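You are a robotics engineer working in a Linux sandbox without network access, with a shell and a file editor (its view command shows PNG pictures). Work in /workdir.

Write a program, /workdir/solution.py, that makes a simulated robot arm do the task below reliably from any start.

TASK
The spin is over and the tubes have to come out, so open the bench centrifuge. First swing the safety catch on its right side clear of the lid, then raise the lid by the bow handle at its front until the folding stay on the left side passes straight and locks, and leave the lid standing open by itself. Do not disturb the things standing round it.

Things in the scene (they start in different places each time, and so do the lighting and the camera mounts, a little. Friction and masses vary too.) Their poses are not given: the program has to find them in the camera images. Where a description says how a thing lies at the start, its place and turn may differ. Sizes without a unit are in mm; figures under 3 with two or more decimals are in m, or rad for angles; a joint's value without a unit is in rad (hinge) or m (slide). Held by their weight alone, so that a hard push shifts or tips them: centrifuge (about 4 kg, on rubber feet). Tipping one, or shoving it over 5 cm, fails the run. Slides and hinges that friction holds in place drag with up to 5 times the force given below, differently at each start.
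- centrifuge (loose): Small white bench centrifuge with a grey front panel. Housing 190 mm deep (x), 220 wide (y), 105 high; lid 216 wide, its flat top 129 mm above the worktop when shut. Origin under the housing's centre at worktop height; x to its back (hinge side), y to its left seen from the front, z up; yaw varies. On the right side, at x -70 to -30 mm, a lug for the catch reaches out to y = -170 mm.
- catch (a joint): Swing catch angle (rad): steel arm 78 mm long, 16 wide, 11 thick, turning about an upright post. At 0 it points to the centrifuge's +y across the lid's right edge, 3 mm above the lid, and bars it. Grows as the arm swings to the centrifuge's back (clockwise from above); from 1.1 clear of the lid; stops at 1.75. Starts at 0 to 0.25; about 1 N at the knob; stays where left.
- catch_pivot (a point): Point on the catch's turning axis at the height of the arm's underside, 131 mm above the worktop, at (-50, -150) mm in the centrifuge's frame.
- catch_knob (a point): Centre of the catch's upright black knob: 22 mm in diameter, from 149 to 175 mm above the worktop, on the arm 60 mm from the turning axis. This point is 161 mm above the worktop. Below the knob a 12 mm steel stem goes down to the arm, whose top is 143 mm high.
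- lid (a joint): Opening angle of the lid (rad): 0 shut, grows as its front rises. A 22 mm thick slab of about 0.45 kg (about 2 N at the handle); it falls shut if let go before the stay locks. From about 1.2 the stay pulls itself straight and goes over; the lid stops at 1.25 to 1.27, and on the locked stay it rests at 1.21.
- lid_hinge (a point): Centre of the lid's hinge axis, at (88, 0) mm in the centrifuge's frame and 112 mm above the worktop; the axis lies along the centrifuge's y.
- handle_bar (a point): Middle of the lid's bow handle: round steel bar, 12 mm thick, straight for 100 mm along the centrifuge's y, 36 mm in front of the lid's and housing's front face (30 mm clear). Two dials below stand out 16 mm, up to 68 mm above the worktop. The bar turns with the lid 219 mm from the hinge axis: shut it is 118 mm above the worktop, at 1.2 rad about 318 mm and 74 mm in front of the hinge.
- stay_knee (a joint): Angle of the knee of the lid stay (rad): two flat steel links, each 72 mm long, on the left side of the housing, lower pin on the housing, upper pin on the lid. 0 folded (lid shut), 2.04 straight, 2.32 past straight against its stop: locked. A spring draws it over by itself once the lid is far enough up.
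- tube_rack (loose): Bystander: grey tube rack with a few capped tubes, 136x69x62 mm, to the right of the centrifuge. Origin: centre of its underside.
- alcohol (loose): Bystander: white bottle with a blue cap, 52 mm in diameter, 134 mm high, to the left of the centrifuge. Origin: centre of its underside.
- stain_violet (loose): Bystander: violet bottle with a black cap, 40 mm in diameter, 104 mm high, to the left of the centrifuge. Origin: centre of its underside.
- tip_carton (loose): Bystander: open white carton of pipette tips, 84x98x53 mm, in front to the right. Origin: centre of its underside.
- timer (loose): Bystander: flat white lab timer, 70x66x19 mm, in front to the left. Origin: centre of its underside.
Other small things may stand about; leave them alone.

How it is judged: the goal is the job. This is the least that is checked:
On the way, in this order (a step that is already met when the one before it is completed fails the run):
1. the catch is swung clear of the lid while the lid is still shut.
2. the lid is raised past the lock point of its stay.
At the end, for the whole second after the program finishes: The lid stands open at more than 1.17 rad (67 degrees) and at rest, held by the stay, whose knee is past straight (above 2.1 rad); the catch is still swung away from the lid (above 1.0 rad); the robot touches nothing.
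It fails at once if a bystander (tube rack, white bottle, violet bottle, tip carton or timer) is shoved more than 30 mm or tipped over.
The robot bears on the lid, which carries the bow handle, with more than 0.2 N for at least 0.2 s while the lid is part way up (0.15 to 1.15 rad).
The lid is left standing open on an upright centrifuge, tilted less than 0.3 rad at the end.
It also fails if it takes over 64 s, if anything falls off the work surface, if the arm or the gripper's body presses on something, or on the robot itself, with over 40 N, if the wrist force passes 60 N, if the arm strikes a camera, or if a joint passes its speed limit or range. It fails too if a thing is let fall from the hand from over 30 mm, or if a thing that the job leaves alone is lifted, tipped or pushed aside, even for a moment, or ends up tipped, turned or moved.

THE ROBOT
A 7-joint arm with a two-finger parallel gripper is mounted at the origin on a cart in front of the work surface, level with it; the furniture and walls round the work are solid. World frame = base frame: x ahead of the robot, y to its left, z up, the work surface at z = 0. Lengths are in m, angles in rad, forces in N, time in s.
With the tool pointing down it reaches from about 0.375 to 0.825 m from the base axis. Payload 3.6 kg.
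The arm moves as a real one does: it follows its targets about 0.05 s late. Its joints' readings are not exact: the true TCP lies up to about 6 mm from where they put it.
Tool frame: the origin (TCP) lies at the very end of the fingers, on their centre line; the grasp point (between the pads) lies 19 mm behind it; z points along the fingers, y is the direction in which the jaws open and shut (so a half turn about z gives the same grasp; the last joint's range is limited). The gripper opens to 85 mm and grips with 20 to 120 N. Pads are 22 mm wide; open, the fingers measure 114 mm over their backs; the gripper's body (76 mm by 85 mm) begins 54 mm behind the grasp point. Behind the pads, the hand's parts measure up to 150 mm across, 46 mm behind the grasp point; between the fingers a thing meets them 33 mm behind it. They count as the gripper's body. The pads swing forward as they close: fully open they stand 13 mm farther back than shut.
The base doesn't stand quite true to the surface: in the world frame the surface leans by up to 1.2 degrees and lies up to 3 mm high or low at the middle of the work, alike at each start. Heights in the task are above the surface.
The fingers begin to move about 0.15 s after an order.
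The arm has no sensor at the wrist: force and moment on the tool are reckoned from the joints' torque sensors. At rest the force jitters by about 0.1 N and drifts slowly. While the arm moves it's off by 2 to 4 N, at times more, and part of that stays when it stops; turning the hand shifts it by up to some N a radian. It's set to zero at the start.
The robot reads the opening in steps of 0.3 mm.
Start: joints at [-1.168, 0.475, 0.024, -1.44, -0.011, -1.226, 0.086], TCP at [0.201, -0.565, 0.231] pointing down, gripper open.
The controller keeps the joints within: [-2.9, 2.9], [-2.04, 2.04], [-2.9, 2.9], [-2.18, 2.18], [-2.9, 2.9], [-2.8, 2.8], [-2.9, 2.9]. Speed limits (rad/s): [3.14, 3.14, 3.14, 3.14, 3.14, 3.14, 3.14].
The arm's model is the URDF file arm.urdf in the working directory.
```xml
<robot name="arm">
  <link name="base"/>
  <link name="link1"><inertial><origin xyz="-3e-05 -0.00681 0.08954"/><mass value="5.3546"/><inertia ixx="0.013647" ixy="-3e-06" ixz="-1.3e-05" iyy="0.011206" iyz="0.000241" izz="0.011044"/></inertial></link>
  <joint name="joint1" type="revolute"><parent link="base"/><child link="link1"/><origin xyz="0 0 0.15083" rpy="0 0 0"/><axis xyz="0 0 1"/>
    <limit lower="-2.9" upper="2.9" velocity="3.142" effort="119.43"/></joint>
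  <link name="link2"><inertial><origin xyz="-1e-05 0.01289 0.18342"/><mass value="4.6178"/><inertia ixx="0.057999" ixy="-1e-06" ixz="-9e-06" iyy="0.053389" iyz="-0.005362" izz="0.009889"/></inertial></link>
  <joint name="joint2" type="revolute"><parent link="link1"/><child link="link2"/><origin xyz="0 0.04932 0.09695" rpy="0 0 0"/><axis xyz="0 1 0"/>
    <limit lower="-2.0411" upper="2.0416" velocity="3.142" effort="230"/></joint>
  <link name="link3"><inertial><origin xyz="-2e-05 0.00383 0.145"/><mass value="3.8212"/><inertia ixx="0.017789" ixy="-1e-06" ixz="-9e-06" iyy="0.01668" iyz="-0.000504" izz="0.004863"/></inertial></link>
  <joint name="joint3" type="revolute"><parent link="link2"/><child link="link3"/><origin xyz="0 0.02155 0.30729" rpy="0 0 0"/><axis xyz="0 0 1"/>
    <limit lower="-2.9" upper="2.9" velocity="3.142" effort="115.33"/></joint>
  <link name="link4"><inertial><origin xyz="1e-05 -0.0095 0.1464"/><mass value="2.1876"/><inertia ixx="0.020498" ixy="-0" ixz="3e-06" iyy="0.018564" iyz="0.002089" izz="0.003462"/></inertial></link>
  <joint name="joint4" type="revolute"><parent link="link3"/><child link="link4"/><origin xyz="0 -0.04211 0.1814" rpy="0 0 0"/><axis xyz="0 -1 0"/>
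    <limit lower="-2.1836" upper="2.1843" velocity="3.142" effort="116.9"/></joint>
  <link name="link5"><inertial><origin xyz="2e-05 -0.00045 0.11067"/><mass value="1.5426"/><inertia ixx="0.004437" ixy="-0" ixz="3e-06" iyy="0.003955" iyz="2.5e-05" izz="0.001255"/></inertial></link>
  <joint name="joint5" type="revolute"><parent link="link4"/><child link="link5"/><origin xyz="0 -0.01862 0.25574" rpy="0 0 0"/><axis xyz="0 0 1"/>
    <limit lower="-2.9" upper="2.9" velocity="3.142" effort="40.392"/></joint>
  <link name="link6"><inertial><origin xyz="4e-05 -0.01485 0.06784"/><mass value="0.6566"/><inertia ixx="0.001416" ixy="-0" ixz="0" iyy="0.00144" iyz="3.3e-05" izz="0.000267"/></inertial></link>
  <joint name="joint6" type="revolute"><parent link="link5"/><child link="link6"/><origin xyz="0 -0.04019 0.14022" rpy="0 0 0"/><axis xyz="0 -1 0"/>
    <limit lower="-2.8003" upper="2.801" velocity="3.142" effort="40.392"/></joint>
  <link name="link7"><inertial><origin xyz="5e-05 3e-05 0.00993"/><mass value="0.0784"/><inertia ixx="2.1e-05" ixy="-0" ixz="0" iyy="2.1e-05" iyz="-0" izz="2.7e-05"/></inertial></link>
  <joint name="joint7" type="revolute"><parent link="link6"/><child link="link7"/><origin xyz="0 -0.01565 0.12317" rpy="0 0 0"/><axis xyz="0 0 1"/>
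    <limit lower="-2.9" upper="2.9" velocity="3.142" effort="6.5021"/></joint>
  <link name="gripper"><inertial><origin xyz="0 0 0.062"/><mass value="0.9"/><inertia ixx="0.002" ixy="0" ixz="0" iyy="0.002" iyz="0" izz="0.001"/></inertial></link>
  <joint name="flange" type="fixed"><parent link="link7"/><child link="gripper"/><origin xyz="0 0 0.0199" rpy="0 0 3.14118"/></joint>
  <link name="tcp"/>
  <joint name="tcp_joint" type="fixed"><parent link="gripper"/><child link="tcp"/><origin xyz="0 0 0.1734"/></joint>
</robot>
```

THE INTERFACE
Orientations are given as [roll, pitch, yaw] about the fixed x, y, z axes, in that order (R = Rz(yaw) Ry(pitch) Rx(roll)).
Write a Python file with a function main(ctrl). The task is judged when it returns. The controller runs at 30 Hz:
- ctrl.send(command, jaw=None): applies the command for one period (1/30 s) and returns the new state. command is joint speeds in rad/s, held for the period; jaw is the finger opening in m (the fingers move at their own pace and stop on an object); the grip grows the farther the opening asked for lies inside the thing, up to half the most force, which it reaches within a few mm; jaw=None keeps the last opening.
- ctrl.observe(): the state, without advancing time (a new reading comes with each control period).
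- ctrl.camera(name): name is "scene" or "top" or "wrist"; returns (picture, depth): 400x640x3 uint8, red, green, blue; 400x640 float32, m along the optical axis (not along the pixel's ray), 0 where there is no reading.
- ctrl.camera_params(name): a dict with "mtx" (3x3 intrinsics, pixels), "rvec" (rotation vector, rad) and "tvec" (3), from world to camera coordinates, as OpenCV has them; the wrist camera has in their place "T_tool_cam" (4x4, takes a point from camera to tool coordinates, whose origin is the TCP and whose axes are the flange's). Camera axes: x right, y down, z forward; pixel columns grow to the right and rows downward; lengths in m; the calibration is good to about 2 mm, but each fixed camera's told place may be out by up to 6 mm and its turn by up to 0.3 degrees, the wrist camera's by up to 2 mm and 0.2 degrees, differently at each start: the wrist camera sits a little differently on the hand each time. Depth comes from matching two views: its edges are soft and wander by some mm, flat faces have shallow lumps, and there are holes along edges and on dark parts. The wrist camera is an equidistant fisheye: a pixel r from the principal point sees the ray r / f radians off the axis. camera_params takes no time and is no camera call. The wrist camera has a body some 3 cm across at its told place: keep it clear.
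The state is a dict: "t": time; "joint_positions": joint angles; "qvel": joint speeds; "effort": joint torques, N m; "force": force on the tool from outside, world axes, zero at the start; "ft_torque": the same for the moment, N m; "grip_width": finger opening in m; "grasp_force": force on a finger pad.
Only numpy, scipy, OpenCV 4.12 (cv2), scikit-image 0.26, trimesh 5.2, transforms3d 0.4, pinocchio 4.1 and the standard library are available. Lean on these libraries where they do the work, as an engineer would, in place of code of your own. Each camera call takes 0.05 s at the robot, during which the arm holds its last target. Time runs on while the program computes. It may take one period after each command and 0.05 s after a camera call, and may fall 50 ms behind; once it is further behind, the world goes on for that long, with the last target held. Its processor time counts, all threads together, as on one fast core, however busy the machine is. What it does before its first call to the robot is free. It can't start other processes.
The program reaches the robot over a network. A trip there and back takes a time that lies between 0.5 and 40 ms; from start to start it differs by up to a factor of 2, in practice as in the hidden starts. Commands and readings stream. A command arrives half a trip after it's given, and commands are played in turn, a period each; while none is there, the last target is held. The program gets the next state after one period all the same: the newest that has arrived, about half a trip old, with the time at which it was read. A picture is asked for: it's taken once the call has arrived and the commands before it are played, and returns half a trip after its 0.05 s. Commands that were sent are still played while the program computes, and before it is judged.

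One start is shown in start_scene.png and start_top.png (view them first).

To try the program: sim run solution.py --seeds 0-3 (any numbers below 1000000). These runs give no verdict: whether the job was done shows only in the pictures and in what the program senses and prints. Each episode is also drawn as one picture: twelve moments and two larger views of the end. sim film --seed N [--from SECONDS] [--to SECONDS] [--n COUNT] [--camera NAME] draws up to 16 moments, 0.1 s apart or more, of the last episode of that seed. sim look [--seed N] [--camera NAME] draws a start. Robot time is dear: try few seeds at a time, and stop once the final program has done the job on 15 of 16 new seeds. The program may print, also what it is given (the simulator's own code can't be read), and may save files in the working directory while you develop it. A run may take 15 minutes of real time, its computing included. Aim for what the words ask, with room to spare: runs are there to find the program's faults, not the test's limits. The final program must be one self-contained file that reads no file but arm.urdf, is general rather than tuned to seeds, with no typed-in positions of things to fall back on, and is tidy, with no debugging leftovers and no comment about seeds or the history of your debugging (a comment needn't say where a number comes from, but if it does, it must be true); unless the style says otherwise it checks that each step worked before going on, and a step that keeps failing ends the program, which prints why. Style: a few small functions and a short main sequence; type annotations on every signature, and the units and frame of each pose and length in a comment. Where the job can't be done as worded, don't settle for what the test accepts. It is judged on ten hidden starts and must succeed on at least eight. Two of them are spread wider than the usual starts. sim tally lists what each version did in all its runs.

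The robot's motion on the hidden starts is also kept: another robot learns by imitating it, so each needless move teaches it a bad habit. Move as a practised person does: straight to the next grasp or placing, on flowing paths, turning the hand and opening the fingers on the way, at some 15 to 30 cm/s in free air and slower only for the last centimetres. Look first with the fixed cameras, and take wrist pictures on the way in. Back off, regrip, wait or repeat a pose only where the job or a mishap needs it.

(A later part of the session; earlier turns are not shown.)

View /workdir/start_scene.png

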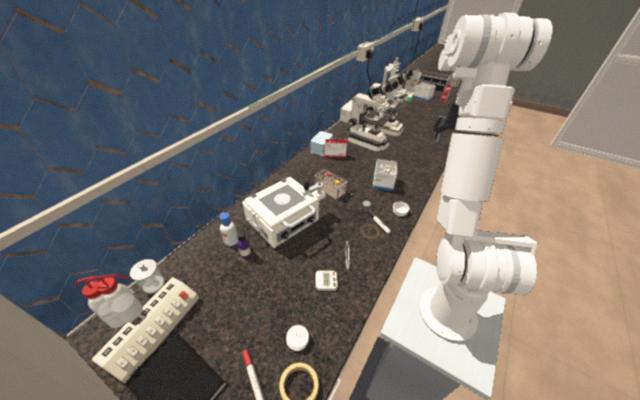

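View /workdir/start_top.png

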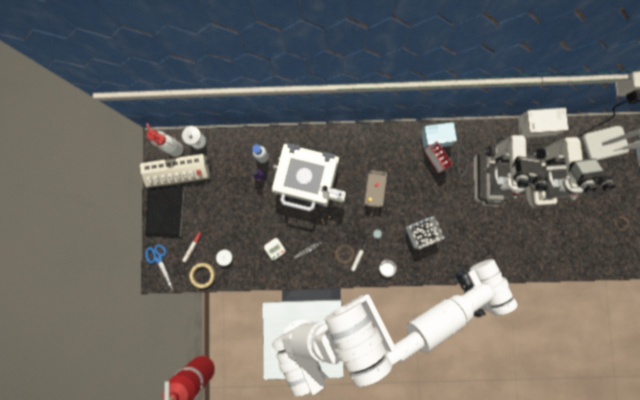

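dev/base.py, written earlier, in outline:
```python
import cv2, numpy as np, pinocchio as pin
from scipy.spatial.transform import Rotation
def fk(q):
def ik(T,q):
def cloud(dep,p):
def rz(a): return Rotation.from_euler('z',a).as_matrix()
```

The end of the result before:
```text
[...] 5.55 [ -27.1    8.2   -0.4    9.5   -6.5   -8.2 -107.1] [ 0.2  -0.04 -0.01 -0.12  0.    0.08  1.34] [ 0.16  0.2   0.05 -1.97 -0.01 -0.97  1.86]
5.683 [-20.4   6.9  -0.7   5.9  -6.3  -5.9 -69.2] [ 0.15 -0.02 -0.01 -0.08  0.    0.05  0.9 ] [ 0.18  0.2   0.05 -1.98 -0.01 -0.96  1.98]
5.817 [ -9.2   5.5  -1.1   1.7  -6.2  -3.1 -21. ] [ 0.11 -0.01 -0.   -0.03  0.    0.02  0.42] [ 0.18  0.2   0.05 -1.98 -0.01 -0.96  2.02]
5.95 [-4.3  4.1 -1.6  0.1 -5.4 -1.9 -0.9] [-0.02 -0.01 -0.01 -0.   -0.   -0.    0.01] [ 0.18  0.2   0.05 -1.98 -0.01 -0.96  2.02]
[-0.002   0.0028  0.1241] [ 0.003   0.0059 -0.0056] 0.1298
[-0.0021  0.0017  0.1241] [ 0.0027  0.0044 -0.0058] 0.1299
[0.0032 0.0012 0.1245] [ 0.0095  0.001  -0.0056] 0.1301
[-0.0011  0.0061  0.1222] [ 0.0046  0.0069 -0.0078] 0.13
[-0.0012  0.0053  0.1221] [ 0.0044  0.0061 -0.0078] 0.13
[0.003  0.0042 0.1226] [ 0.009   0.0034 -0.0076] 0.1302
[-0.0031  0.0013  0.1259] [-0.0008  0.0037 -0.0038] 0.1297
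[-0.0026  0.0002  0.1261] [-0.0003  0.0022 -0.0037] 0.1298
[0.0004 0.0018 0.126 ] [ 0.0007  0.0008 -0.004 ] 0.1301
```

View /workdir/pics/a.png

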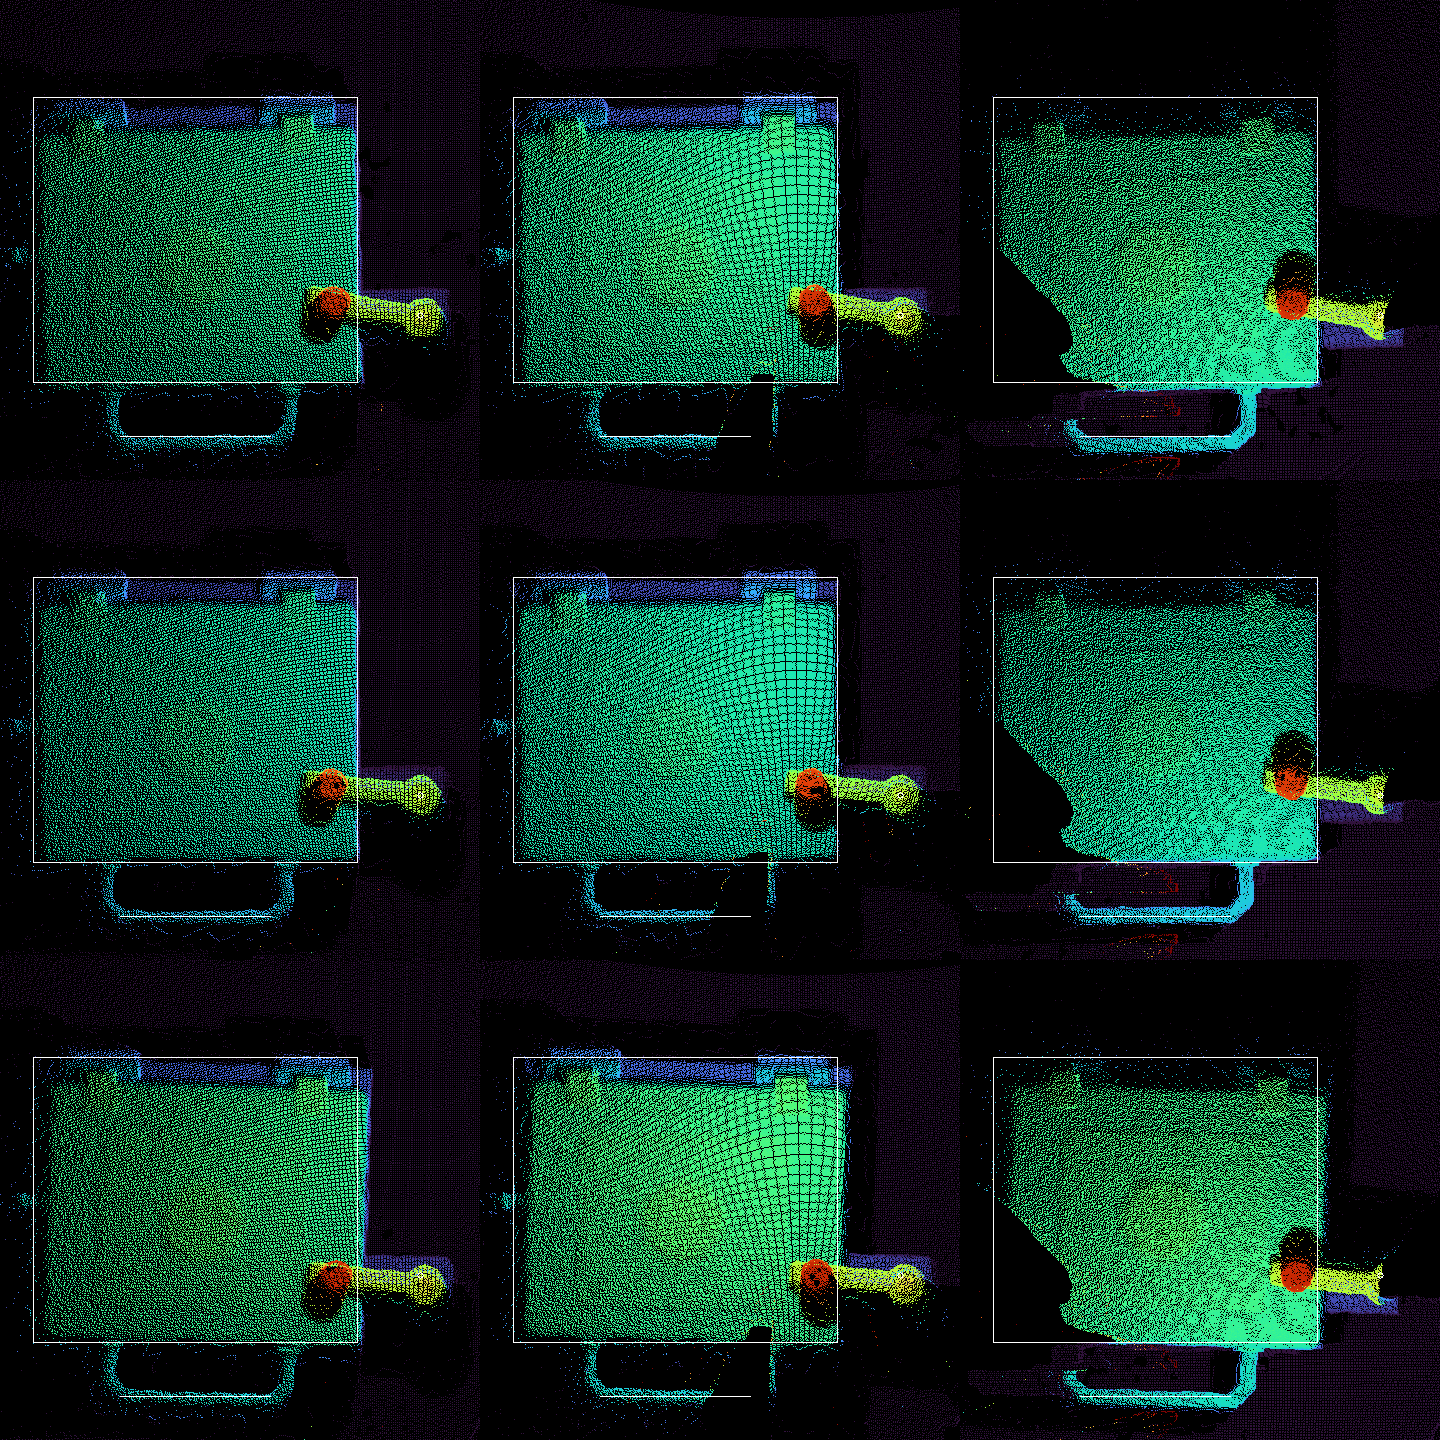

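```bash
cd /workdir; cat > solution.py <<'E'
"""Open the bench centrifuge: swing its catch clear, then raise the lid until the stay locks.

Lengths are in m, angles in rad, forces in N, times in s. Poses are 4x4 matrices. "World" is the
robot's base frame; "body" is the centrifuge's frame (x to its back, y to its left, z up).
"""
from collections.abc import Callable
from typing import Any

import cv2
import numpy as np
import pinocchio as pin
from scipy.interpolate import BSpline
from scipy.optimize import least_squares

Array = np.ndarray
Path = Callable[[float], Array]  # progress from 0 to 1 -> TCP pose, world

# The centrifuge (m, body frame).
HOUSING_HALF = np.array([0.095, 0.110])
LID_HALF_WIDTH, LID_TOP, LID_THICKNESS = 0.108, 0.129, 0.022
HINGE = np.array([0.088, 0.0, 0.112])
BAR = np.array([-0.131, 0.0, 0.118])  # middle of the handle, lid shut
BAR_RADIUS, BAR_HALF_LENGTH = 0.006, 0.050
PIVOT = np.array([-0.050, -0.150, 0.0])  # foot of the catch's axis
KNOB_ARM, KNOB_RADIUS, KNOB_TOP = 0.060, 0.011, 0.175

# Joint angles of the centrifuge (rad).
CATCH_GOAL, CATCH_CLEAR = 1.50, 1.25
LID_GOAL, LID_STANDING = 1.24, 1.18

# Heights of the TCP (m, body frame) and finger openings (m).
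KNOB_LOOK_Z, KNOB_GRIP_Z = 0.220, 0.152
BAR_LOOK_Z, BAR_GRIP_Z = 0.165, 0.096
KNOB_OPENING, BAR_OPENING, CAGE_OPENING = 0.044, 0.028, 0.044
SQUEEZE = 0.002  # how far the opening asked for lies inside a gripped thing

DT = 1 / 30
FREE_SPEED, NEAR_SPEED, LID_SPEED = 0.28, 0.12, 0.16  # m/s
TURN_SPEED = 1.5  # rad/s
RAMP_TIME = 0.45
WRIST_TO_TCP, WRIST_MIN_REACH = 0.316, 0.400  # m; nearer the base axis the elbow meets its stop
TRIES = 3

cv2.setNumThreads(1)
MODEL = pin.buildModelFromUrdf("arm.urdf")
DATA = MODEL.createData()
TCP = MODEL.getFrameId("tcp")


class StepFailed(Exception):
    """A step cannot be done; the message says why."""


# ---------------------------------------------------------------- geometry

def pose(position: Array, rotvec: Array | tuple[float, float, float]) -> Array:
    """Pose from a position (m) and a rotation vector (rad), both in the parent frame."""
    return pin.SE3(pin.exp3(np.asarray(rotvec, float)), np.asarray(position, float)).homogeneous


def apply(frame: Array, points: Array) -> Array:
    """Points (m) given in `frame`, expressed in that frame's parent."""
    return points @ frame[:3, :3].T + frame[:3, 3]


def knob_at(catch: float, height: float) -> Array:
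    """Point on the knob's axis (m, body frame) at a catch angle (rad) and height (m)."""
    return PIVOT + [KNOB_ARM * np.sin(catch), KNOB_ARM * np.cos(catch), height]


def bar_at(lid: float) -> Array:
    """Middle of the handle bar (m, body frame) at a lid angle (rad)."""
    return apply(pose(HINGE, (0, lid, 0)), BAR - HINGE)


def hand_pose(body: Array, tip: Array, turn: float) -> Array:
    """TCP pose (world) pointing down at `tip` (m, body frame), turned clockwise by `turn` (rad).

    At turn 0 the jaws open along the body's y. Close to the base the hand leans outwards.
    """
    hand = body @ pose(tip, (0, 0, -turn)) @ pose(np.zeros(3), (np.pi, 0, 0))
    x, y = hand[:2, 3]
    reach = np.hypot(x, y)
    lean = np.arcsin(max(0.0, WRIST_MIN_REACH - reach) / WRIST_TO_TCP)
    hand[:3, :3] = pin.exp3(np.array([-y, x, 0.0]) * lean / reach) @ hand[:3, :3]
    return hand


# ---------------------------------------------------------------- perception

def cloud(depth: Array, mtx: Array, camera: Array, fisheye: bool) -> Array:
    """Depth picture as points (m) in the frame in which the pose `camera` is given."""
    v, u = np.nonzero(depth > 0)
    ray = np.c_[(u - mtx[0, 2]) / mtx[0, 0], (v - mtx[1, 2]) / mtx[1, 1], np.ones(len(u))]
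    if fisheye:
        angle = np.maximum(np.hypot(ray[:, 0], ray[:, 1]), 1e-9)
        ray[:, :2] *= (np.tan(angle) / angle)[:, None]
    return apply(camera, ray * depth[v, u, None])


def fixed_cloud(ctrl: Any, name: str) -> Array:
    """Points (m, world) seen by a fixed camera."""
    params = ctrl.camera_params(name)
    camera = np.linalg.inv(pose(params["tvec"], params["rvec"]))
    return cloud(ctrl.camera(name)[1], params["mtx"], camera, False)


def within(points: Array, low: tuple[float, ...], high: tuple[float, ...]) -> Array:
    """The points inside a box with corners `low` and `high` (m, the points' frame)."""
    for axis in (2, 1, 0):
        points = points[(points[:, axis] > low[axis]) & (points[:, axis] < high[axis])]
    return points


def worktop_plane(points: Array) -> Array:
    """Coefficients (a, b, c) of the worktop z = a x + b y + c (m, world)."""
    rows = np.c_[points[:, :2], np.ones(len(points))]
    plane = np.zeros(3)
    for tolerance in (0.04, 0.015, 0.008):
        near = np.abs(points[:, 2] - rows @ plane) < tolerance
        plane = np.linalg.lstsq(rows[near], points[near, 2], rcond=None)[0]
    return plane


def find_centrifuge(points: Array) -> Array | None:
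    """Rough body pose (world), from the outline of what stands lid-high in `points` (m, world)."""
    cell, corner, size, half = 0.005, np.array([0.25, -0.6]), (150, 240), 40
    points = within(points, (*corner, -0.05), (*(corner + cell * np.array(size)), 0.25))
    plane = worktop_plane(points)
    height = points[:, 2] - points[:, :2] @ plane[:2] - plane[2]
    cells = ((points[(height > 0.095) & (height < 0.19), :2] - corner) / cell).astype(int)
    plan = np.zeros(size, np.float32)
    plan[tuple(cells.T)] = 1
    gx, gy = np.mgrid[-half:half + 1, -half:half + 1] * cell
    matches = []
    for yaw in np.radians(np.arange(-90, 91, 3)):
        x, y = gx * np.cos(yaw) + gy * np.sin(yaw), gy * np.cos(yaw) - gx * np.sin(yaw)
        housing = (abs(x) < HOUSING_HALF[0]) & (abs(y) < HOUSING_HALF[1])
        lug = (abs(x - PIVOT[0]) < 0.020) & (y < 0) & (y > -0.170)
        bar = (abs(x - BAR[0]) < BAR_RADIUS) & (abs(y) < BAR_HALF_LENGTH)
        scores = cv2.matchTemplate(plan, np.float32(housing | lug | bar), cv2.TM_CCOEFF_NORMED)
        _, score, _, (column, row) = cv2.minMaxLoc(scores)
        matches.append((score, yaw, row, column))
    score, yaw, row, column = max(matches)
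    if score < 0.75:
        return None
    centre = corner + (np.array([row, column]) + half + 0.5) * cell
    worktop = pose(np.r_[centre, centre @ plane[:2] + plane[2]], (plane[1], -plane[0], 0))
    return worktop @ pose(np.zeros(3), (0, 0, yaw))


def box_distance(excess: Array, radius: float) -> Array:
    """Signed distance (m) to a box with rounded edges, given how far (m) points lie past its faces."""
    excess = excess + radius
    return np.linalg.norm(np.maximum(excess, 0), axis=1) + np.minimum(excess.max(axis=1), 0) - radius


def surface_distance(points: Array, catch: float) -> Array:
    """Distance (m) of points (m, body frame) from the shut lid, its bar and the catch."""
    x, y, z = points.T
    along, across, _ = apply(pose(np.zeros(3), (0, 0, catch - np.pi / 2)), points - PIVOT).T
    lid = box_distance(np.c_[-HOUSING_HALF[0] - x, abs(y) - LID_HALF_WIDTH, z - LID_TOP], 0.005)
    bar = np.hypot(x - BAR[0], z - BAR[2]) - BAR_RADIUS
    arm = box_distance(np.c_[abs(along - 0.039) - 0.039, abs(across) - 0.008, abs(z - 0.137) - 0.0055], 0.002)
    knob = box_distance(np.c_[np.hypot(along - KNOB_ARM, across) - KNOB_RADIUS, z - KNOB_TOP], 0.002)
    return np.abs([lid, bar, arm, knob]).min(axis=0)


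def thin(points: Array, count: int) -> Array:
    """At most `count` of the points, evenly picked."""
    return points[::len(points) // count + 1]


def fit_centrifuge(points: Array, body: Array) -> tuple[Array, float | None] | None:
    """Body pose (world) and catch angle (rad) fitted to wrist points (m, world), from a rough pose.

    The angle is None if the knob is out of view; the result is None if the model does not fit.
    """
    local = within(apply(np.linalg.inv(body), points), (-0.16, -0.18, 0.085), (0.06, 0.125, 0.195))
    middle = within(local, (-0.07, -0.05, 0.10), (0.05, 0.08, 0.16))
    if len(middle) < 200:
        return None
    rise = np.array([0, 0, np.median(middle[:, 2]) - LID_TOP])
    local = local - rise
    bar = within(local, (-0.155, -0.04, 0.111), (-0.112, 0.04, 0.130))
    slab = within(local, (-0.11, -0.125, 0.120), (0.06, 0.125, 0.134))
    rim = slab[(slab[:, 0] < -0.083) | (abs(slab[:, 1]) > 0.096)]
    high = local[local[:, 2] > 0.138]
    radius = np.linalg.norm((high - PIVOT)[:, :2], axis=1)
    high = high[(radius > 0.025) & (radius < 0.085)]
    knob = high[high[:, 2] > KNOB_TOP - 0.012]
    if len(bar) < 50:
        return None
    seen = len(knob) > 30
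    catch = float(np.arctan2(*(np.median(knob, axis=0) - PIVOT)[:2])) if seen else CATCH_GOAL
    sample = np.vstack([thin(slab, 200), thin(rim, 400), thin(bar, 300), thin(high, 300)])

    def misfit(p: Array) -> Array:
        return surface_distance(apply(pose(p[:3], p[3:6]), sample), p[6])

    guess = np.array([BAR[0] - np.median(bar[:, 0]), 0, 0, 0, 0, 0, catch])
    for scale in (0.004, 0.001):
        fit = least_squares(misfit, guess, loss="cauchy", f_scale=scale, max_nfev=8,
                            x_scale=[0.001] * 3 + [0.01] * 3 + [0.02], ftol=1e-3)
        guess = fit.x
    if np.mean(fit.fun < 0.003) < 0.7:
        return None
    fitted = body @ pose(rise, (0, 0, 0)) @ np.linalg.inv(pose(guess[:3], guess[3:6]))
    return fitted, float(guess[6]) if seen else None
E
cat > dev/v4.py <<'E'
import numpy as np, pickle, glob, cv2,sys,time
sys.path[:0]=['dev','.'];from base import fk;from solution import *
np.set_printoptions(linewidth=200,suppress=True)
def overlay(im,wp,cam,B,a,S=2):
    im=cv2.resize(im[...,::-1],None,fx=S,fy=S,interpolation=cv2.INTER_CUBIC);t=np.linspace(0,2*np.pi,24);u=np.linspace(-1,1,20);o=np.ones(20)
    c=np.c_[np.cos(t),np.sin(t),0*t]
    P=np.vstack([knob_at(a or 1.5,.175)+.011*c,PIVOT+[0,0,.148]+.005*c,np.c_[-.131*o,.05*u,.118*o],np.c_[-.095*o,.108*u,.125*o],np.c_[.095*u,.108*o,.125*o],np.c_[.095*u,-.108*o,.125*o]])
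    Q=apply(np.linalg.inv(cam)@B,P);r=np.hypot(Q[:,0],Q[:,1]);th=np.arctan2(r,Q[:,2]);K=wp['mtx']
    for p in (Q[:,:2]*(th/r)[:,None]*K[0,0]+K[:2,2]+.5)*S-.5: cv2.circle(im,tuple(np.round(p).astype(int)),1,(0,0,255),-1)
    return im
if __name__=='__main__':
  rows=[]
  for f in sorted(glob.glob('data/w*.pkl')):
    d=pickle.load(open(f,'rb'));row=[]
    class C:
        camera=lambda s,n:d['top'][0]
        camera_params=lambda s,n:d['top'][1]
    B0=find_centrifuge(fixed_cloud(C(),'top'))
    for (im,dep),s,q in d['w']:
        cam=fk(s['joint_positions'])@d['wp']['T_tool_cam'];t=time.time()
        P=cloud(dep,d['wp']['mtx'],cam,True);t1=time.time();B,a=fit_centrifuge(P,B0);t2=time.time();E=np.linalg.inv(B0)@B
        rs=[]
        for k in range(12):
            r=fit_centrifuge(P,B0@pose(np.random.uniform(-.01,.01,3),(0,0,np.random.uniform(-.04,.04))))
            rs.append(np.linalg.norm(apply(r[0],knob_at(r[1],.16))-apply(B,knob_at(a,.16)))*1e3 if r else -1)
        print((E[:3,3]*1e3).round(1),pin.log3(E[:3,:3]).round(4),round(a,3),round(t1-t,3),round(t2-t1,3),np.round(rs,1))
        row.append(overlay(im,d['wp'],cam,B,a)[:620,120:900])
    rows.append(np.hstack(row[1:]))
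  cv2.imwrite('pics/a.png',np.vstack(rows))
E
OMP_NUM_THREADS=1 python dev/v4.py
```

View /workdir/pics/a.png

```text
[-4.5  0.9 -5.7] [0.0008 0.0036 0.0223] 0.195 0.013 0.027 [0.1 0.1 0.2 0.1 0.1 0.  0.2 0.2 0.2 0.1 0.1 0.2]
[-4.8 -0.3 -5.9] [-0.0013  0.0059  0.0274] 0.191 0.016 0.032 [0.5 0.1 0.3 0.3 0.2 0.1 0.3 0.6 0.2 0.7 0.2 0.2]
[-3.2  1.5 -5.2] [-0.0018 -0.0009  0.0257] 0.2 0.012 0.031 [0.5 0.3 0.6 0.4 0.6 0.3 0.1 0.3 0.5 0.5 0.6 0.4]
[-1.7  1.9 -7.8] [-0.0043  0.0021  0.0132] 0.121 0.009 0.029 [0.1 0.2 0.1 0.2 0.1 0.2 0.5 0.2 0.2 0.4 0.3 0.2]
[-1.3  1.5 -7.9] [-0.0056  0.0019  0.0153] 0.116 0.01 0.033 [0.2 1.4 0.9 0.2 0.2 0.3 0.4 0.4 0.5 0.  0.6 0.6]
[ 2.   1.5 -7.2] [-0.0076 -0.0032  0.0132] 0.124 0.012 0.032 [0.4 0.3 0.3 0.2 0.5 0.6 0.1 0.5 0.2 0.2 0.5 0.1]
[-2.5 -3.9 -3.9] [-0.0083  0.0092 -0.0238] 0.063 0.01 0.03 [0.3 0.1 0.1 0.1 0.1 0.3 0.2 0.2 0.3 0.3 0.3 0.2]
[-1.1 -4.2 -3.7] [-0.0088  0.0073 -0.0222] 0.054 0.012 0.03 [0.3 0.1 0.5 0.2 0.3 0.6 0.6 0.4 0.6 1.2 0.4 0.3]
[-0.1 -4.3 -3.7] [-0.007   0.0052 -0.0247] 0.071 0.011 0.036 [0.3 0.1 0.6 0.2 0.2 0.2 0.1 0.2 0.1 0.1 0.2 0.3]
```

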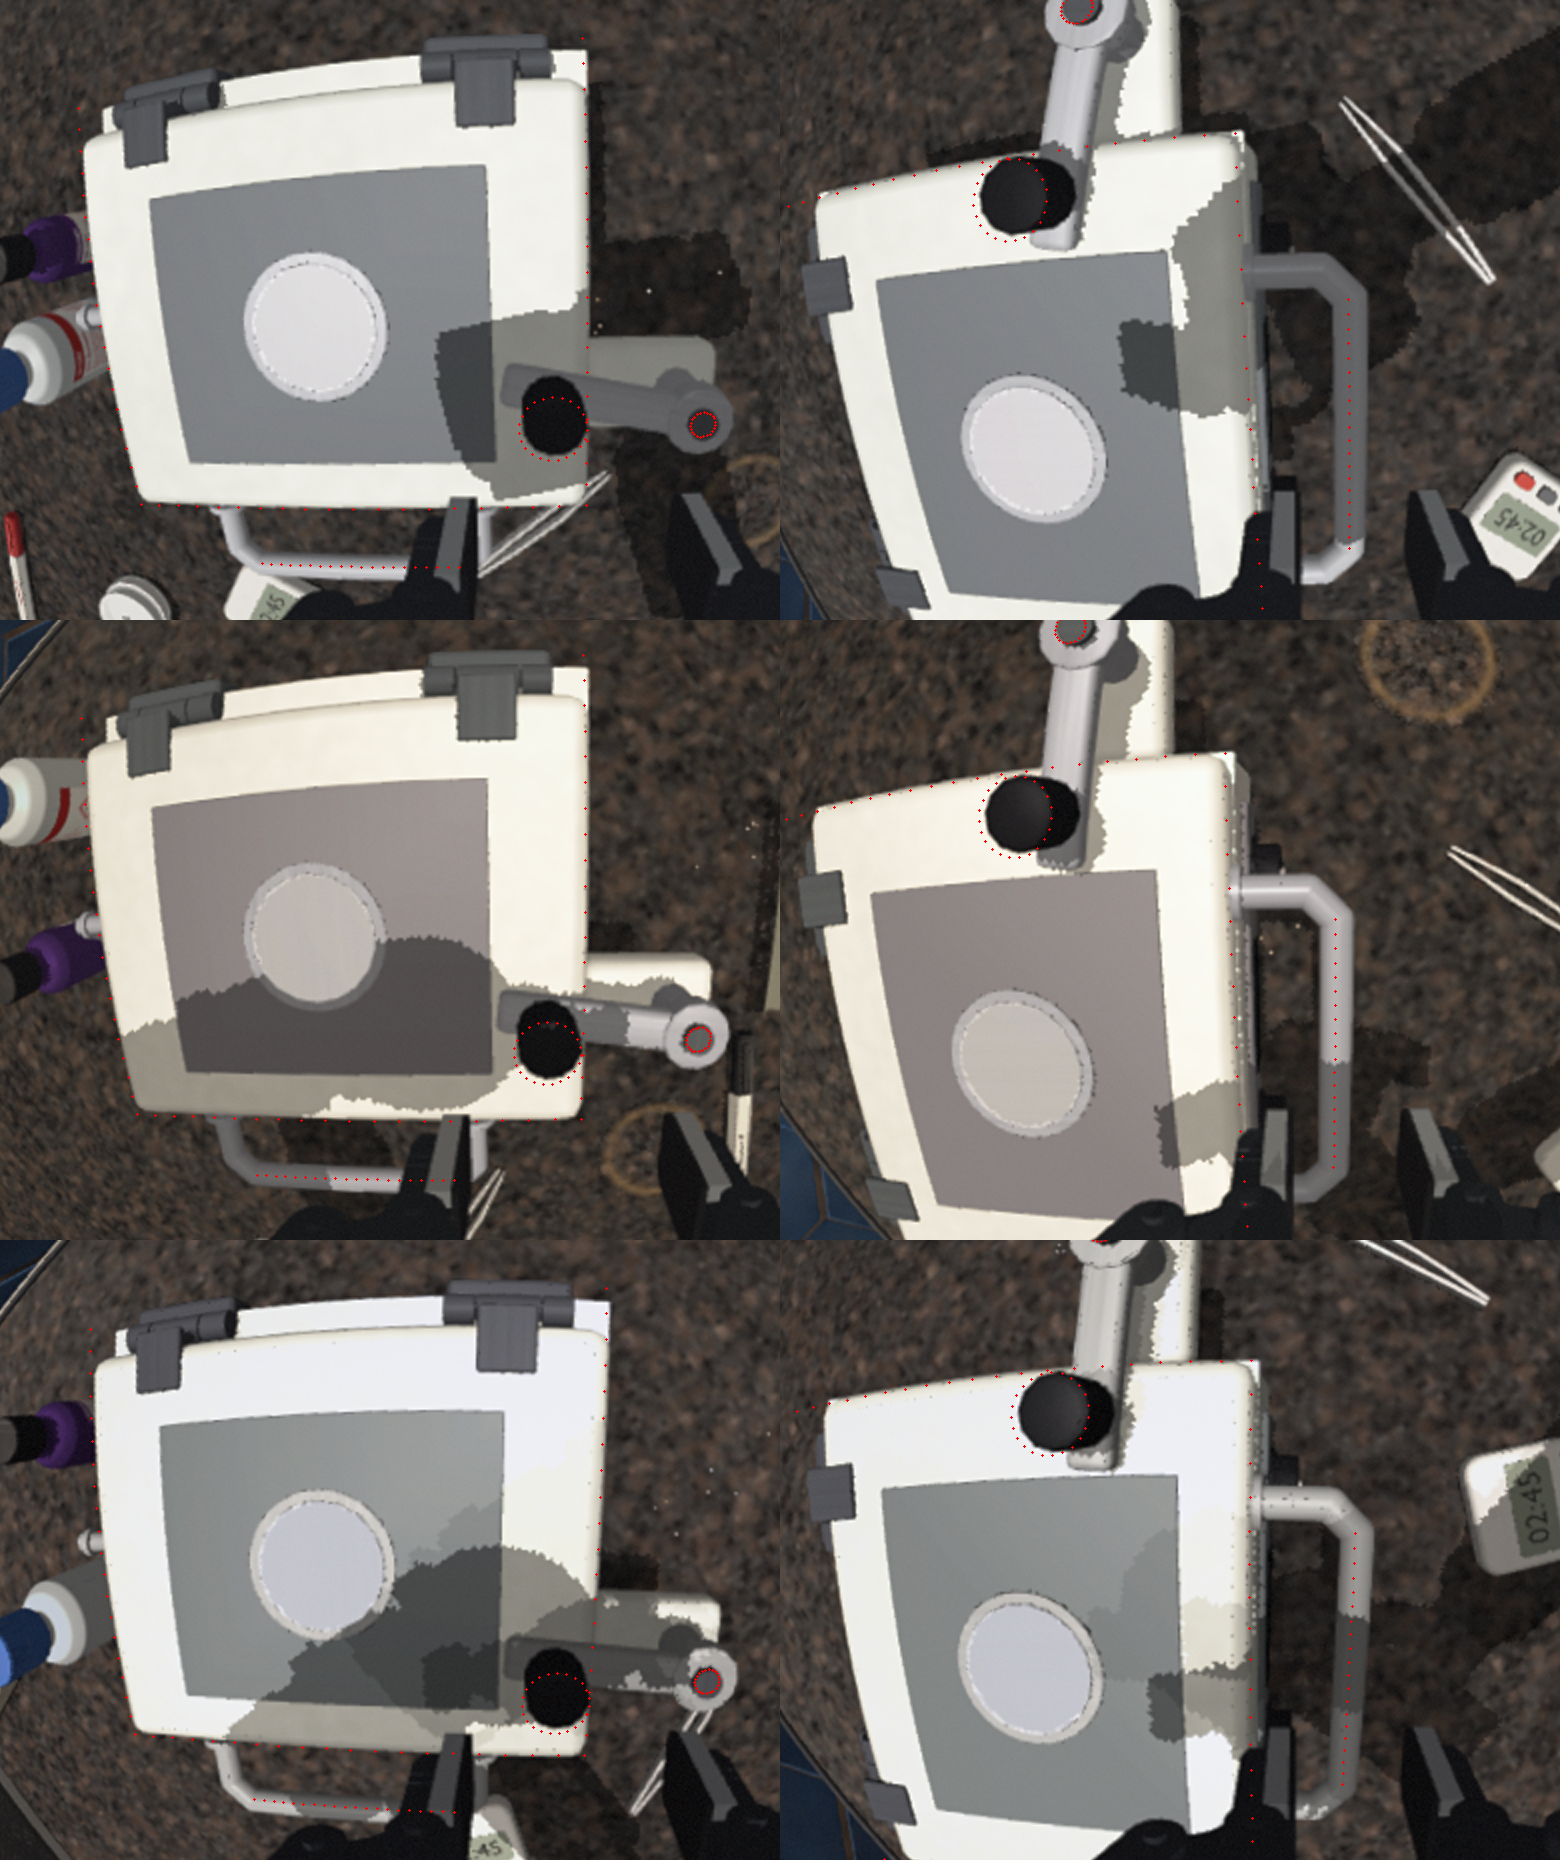

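```bash
cd /workdir; cat > dev/k.py <<'E'
import sys;sys.path[:0]=['dev','.']
from base import fk;from solution import *
np.set_printoptions(linewidth=200,suppress=True,precision=2)
def sol(T,q,q5):
    S=fk(q);q=q.copy();s0=q[4]
    for s in np.linspace(0,1,30):
        X=pose(S[:3,3]+s*(T[:3,3]-S[:3,3]),(0,0,0));X[:3,:3]=pin.exp3(s*pin.log3(T[:3,:3]@S[:3,:3].T))@S[:3,:3];q[4]=s0+s*(q5-s0)
        for i in range(3):
            C=fk(q);e=np.r_[X[:3,3]-C[:3,3],pin.log3(X[:3,:3]@C[:3,:3].T)]
            J=pin.computeFrameJacobian(MODEL,DATA,q,TCP,pin.LOCAL_WORLD_ALIGNED);J[:,4]=0
            q+=J.T@np.linalg.solve(J@J.T+1e-6*np.eye(6),e)
    return q
q0=np.array([-1.168, 0.475, 0.024, -1.44, -0.011, -1.226, 0.086])
for x,y,yaw in((.58,0,0),(.48,0,0),(.52,.17,-.85),(.66,.17,-.85),(.68,-.17,.6)):
  B=pose([x,y,0],(0,-.013,yaw))
  for q5 in(0,.3,-.3):
    q=q0;print(x,y,yaw,q5)
    for t,a in((knob_at(0,.22),0),(knob_at(1.5,.15),1.5),(BAR+[0,0,.06],np.pi/2),(BAR-[0,0,.02],np.pi/2),(bar_at(.4)-[0,0,.02],np.pi/2),(bar_at(.8)-[0,0,.02],np.pi/2),(bar_at(1.24)+[0,0,.04],np.pi/2)):
        q=sol(hand_pose(B,t,a),q,q5);print('  ',q)
E
python dev/k.py
```

```text
0.58 0 0 0
   [-0.09  0.36  0.   -1.66  0.   -1.11 -0.08]
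   [-0.17  0.55  0.   -1.54  0.   -1.04  1.33]
   [ 0.11  0.24 -0.01 -1.95  0.   -0.94  1.67]
   [ 0.11  0.36 -0.   -2.04  0.   -0.73  1.67]
   [ 0.1   0.27 -0.   -1.89  0.   -0.97  1.67]
   [ 0.09  0.3  -0.   -1.65  0.   -1.18  1.66]
   [ 0.08  0.41 -0.   -1.2   0.   -1.51  1.65]
0.58 0 0 0.3
   [ 0.3   0.51 -0.58 -1.54  0.3  -1.16 -0.33]
   [ 0.09  0.67 -0.43 -1.44  0.3  -1.09  1.1 ]
   [ 0.6   0.42 -0.64 -1.82  0.3  -0.98  1.4 ]
   [ 0.45  0.49 -0.46 -1.93  0.3  -0.77  1.39]
   [ 0.56  0.44 -0.62 -1.77  0.3  -1.01  1.4 ]
   [ 0.53  0.47 -0.65 -1.53  0.3  -1.22  1.41]
   [ 0.38  0.56 -0.58 -1.09  0.3  -1.56  1.44]
0.58 0 0 -0.3
   [-0.88  0.31  1.04 -1.84 -0.3  -1.14  0.26]
   [-0.56  0.5   0.56 -1.66 -0.3  -1.05  1.6 ]
   [-1.19  0.24  1.61 -2.17 -0.3  -0.99  2.16]
   [-0.48  0.3   0.72 -2.18 -0.3  -0.74  2.01]
   [-1.04  0.25  1.42 -2.11 -0.3  -1.    2.11]
   [-0.98  0.28  1.38 -1.87 -0.3  -1.22  2.07]
   [-0.58  0.36  0.96 -1.38 -0.3  -1.53  1.94]
0.48 0 0 0
   [-0.11  0.17  0.01 -1.91  0.   -1.05 -0.1 ]
   [-0.21  0.38  0.01 -1.82  0.   -0.93  1.3 ]
   [-0.01  0.14  0.15 -2.08  0.   -1.07  1.7 ]
   [ 0.06  0.28  0.07 -2.17  0.   -0.84  1.7 ]
   [ 0.04  0.14  0.08 -2.06  0.   -1.03  1.7 ]
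   [ 0.12  0.1  -0.01 -1.9   0.   -1.13  1.68]
   [ 0.1   0.2  -0.01 -1.49  0.   -1.43  1.66]
0.48 0 0 0.3
   [ 0.48  0.38 -0.76 -1.78  0.3  -1.09 -0.38]
   [ 0.15  0.52 -0.5  -1.71  0.3  -0.97  1.04]
   [ 0.74  0.39 -0.78 -1.93  0.3  -1.11  1.39]
   [ 0.54  0.45 -0.54 -2.05  0.3  -0.88  1.39]
   [ 0.75  0.38 -0.78 -1.92  0.3  -1.07  1.4 ]
   [ 0.82  0.35 -0.89 -1.76  0.3  -1.16  1.41]
   [ 0.62  0.42 -0.8  -1.36  0.3  -1.47  1.42]
0.48 0 0 -0.3
   [-1.67  0.29  2.   -2.14 -0.3  -1.13  0.47]
   [-0.85  0.33  0.82 -1.98 -0.3  -0.94  1.63]
   [-1.44  0.46  2.12 -2.3  -0.3  -1.23  2.44]
   [-1.04  0.3   1.47 -2.38 -0.3  -0.89  2.22]
   [-1.49  0.4   2.12 -2.28 -0.3  -1.17  2.39]
   [-1.61  0.36  2.25 -2.12 -0.3  -1.25  2.33]
   [-1.34  0.31  1.91 -1.72 -0.3  -1.51  2.17]
0.52 0.17 -0.85 0
   [-0.84  0.03  1.23 -2.08  0.   -1.03  1.24]
   [-21.3   -0.16  15.64  -2.15   0.    -0.83  -3.31]
   [-21.01  -0.3   15.67  -1.88   0.    -0.97  -2.92]
   [-21.03  -0.41  15.68  -1.96   0.    -0.77  -2.92]
   [-21.05  -0.3   15.67  -1.86   0.    -0.98  -2.97]
   [-21.15  -0.25  15.66  -1.72   0.    -1.17  -3.07]
   [-21.32  -0.25  15.66  -1.43   0.    -1.45  -3.23]
0.52 0.17 -0.85 0.3
   [ 1.03  0.4  -0.76 -1.76  0.3  -1.09  1.03]
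   [ 0.77  0.41 -0.64 -1.92  0.3  -0.89  2.34]
   [ 1.05  0.51 -0.57 -1.67  0.3  -1.04  2.81]
   [ 0.96  0.58 -0.44 -1.77  0.3  -0.85  2.81]
   [ 1.01  0.52 -0.57 -1.65  0.3  -1.06  2.77]
   [ 0.95  0.49 -0.65 -1.51  0.3  -1.23  2.68]
   [ 0.77  0.5  -0.68 -1.22  0.3  -1.52  2.56]
0.52 0.17 -0.85 -0.3
   [-486.44   -5.81 -388.42  -92.89   -0.3    65.64    5.11]
   [-483.56   -4.34 -389.58  -92.24   -0.3    65.92    8.59]
   [-483.13   -4.41 -389.52  -92.51   -0.3    66.12    9.07]
   [-483.11   -4.25 -389.49  -92.43   -0.3    66.21    9.08]
   [-483.17   -4.42 -389.52  -92.53   -0.3    66.13    9.04]
   [-483.27   -4.57 -389.52  -92.67   -0.3    66.12    8.94]
   [-483.4    -4.8  -389.51  -92.96   -0.3    66.18    8.82]
0.66 0.17 -0.85 0
   [ 0.36  0.44 -0.02 -1.53  0.   -1.16  1.19]
   [ 0.22  0.48 -0.02 -1.67  0.   -0.98  2.55]
   [ 0.53  0.58 -0.02 -1.42  0.   -1.14  2.94]
   [ 0.53  0.66 -0.02 -1.5   0.   -0.97  2.94]
   [ 0.5   0.59 -0.02 -1.39  0.   -1.15  2.9 ]
   [ 0.42  0.57 -0.02 -1.23  0.   -1.33  2.83]
   [ 0.3   0.64 -0.01 -0.84  0.   -1.65  2.71]
0.66 0.17 -0.85 0.3
   [ 0.68  0.58 -0.54 -1.43  0.3  -1.21  0.96]
   [ 0.51  0.6  -0.48 -1.57  0.3  -1.03  2.31]
   [ 0.77  0.7  -0.45 -1.32  0.3  -1.18  2.72]
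   [ 0.74  0.76 -0.39 -1.41  0.3  -1.02  2.72]
   [ 0.74  0.71 -0.45 -1.29  0.3  -1.2   2.69]
   [ 0.65  0.7  -0.48 -1.13  0.3  -1.38  2.64]
   [ 0.46  0.74 -0.46 -0.75  0.3  -1.69  2.57]
0.66 0.17 -0.85 -0.3
   [-0.21  0.39  0.77 -1.69 -0.3  -1.18  1.49]
   [-0.25  0.42  0.62 -1.81 -0.3  -0.99  2.84]
   [ 0.16  0.53  0.54 -1.54 -0.3  -1.15  3.18]
   [ 0.24  0.62  0.42 -1.61 -0.3  -0.98  3.18]
   [ 0.14  0.54  0.54 -1.52 -0.3  -1.16  3.15]
   [ 0.04  0.52  0.6  -1.36 -0.3  -1.34  3.06]
   [ 0.02  0.57  0.55 -0.98 -0.3  -1.65  2.9 ]
0.68 -0.17 0.6 0
   [-0.32  0.78  0.01 -0.94  0.   -1.41 -0.92]
   [-0.3   1.03  0.01 -0.61  0.   -1.49  0.6 ]
   [-0.34  0.55  0.01 -1.46  0.   -1.12  0.64]
   [-0.34  0.64  0.01 -1.54  0.   -0.95  0.64]
   [-0.32  0.57  0.01 -1.42  0.   -1.14  0.66]
   [-0.26  0.58  0.01 -1.21  0.   -1.34  0.72]
   [-0.17  0.7   0.01 -0.73  0.   -1.7   0.81]
0.68 -0.17 0.6 0.3
   [-0.18  0.87 -0.38 -0.85  0.3  -1.45 -1.06]
   [-0.23  1.11 -0.33 -0.53  0.3  -1.52  0.51]
   [-0.08  0.67 -0.44 -1.36  0.3  -1.16  0.42]
   [-0.12  0.74 -0.37 -1.45  0.3  -1.    0.41]
   [-0.07  0.68 -0.43 -1.32  0.3  -1.19  0.45]
   [-0.02  0.7  -0.46 -1.11  0.3  -1.38  0.53]
   [-0.04  0.79 -0.41 -0.64  0.3  -1.74  0.69]
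0.68 -0.17 0.6 -0.3
   [-0.55  0.73  0.46 -1.06 -0.3  -1.41 -0.74]
   [-0.42  0.98  0.37 -0.71 -0.3  -1.47  0.72]
   [-0.74  0.51  0.6  -1.59 -0.3  -1.13  0.9 ]
   [-0.64  0.59  0.46 -1.65 -0.3  -0.96  0.89]
   [-0.7   0.52  0.59 -1.55 -0.3  -1.15  0.92]
   [-0.63  0.53  0.62 -1.35 -0.3  -1.35  0.96]
   [-0.39  0.64  0.52 -0.85 -0.3  -1.7   0.97]
```

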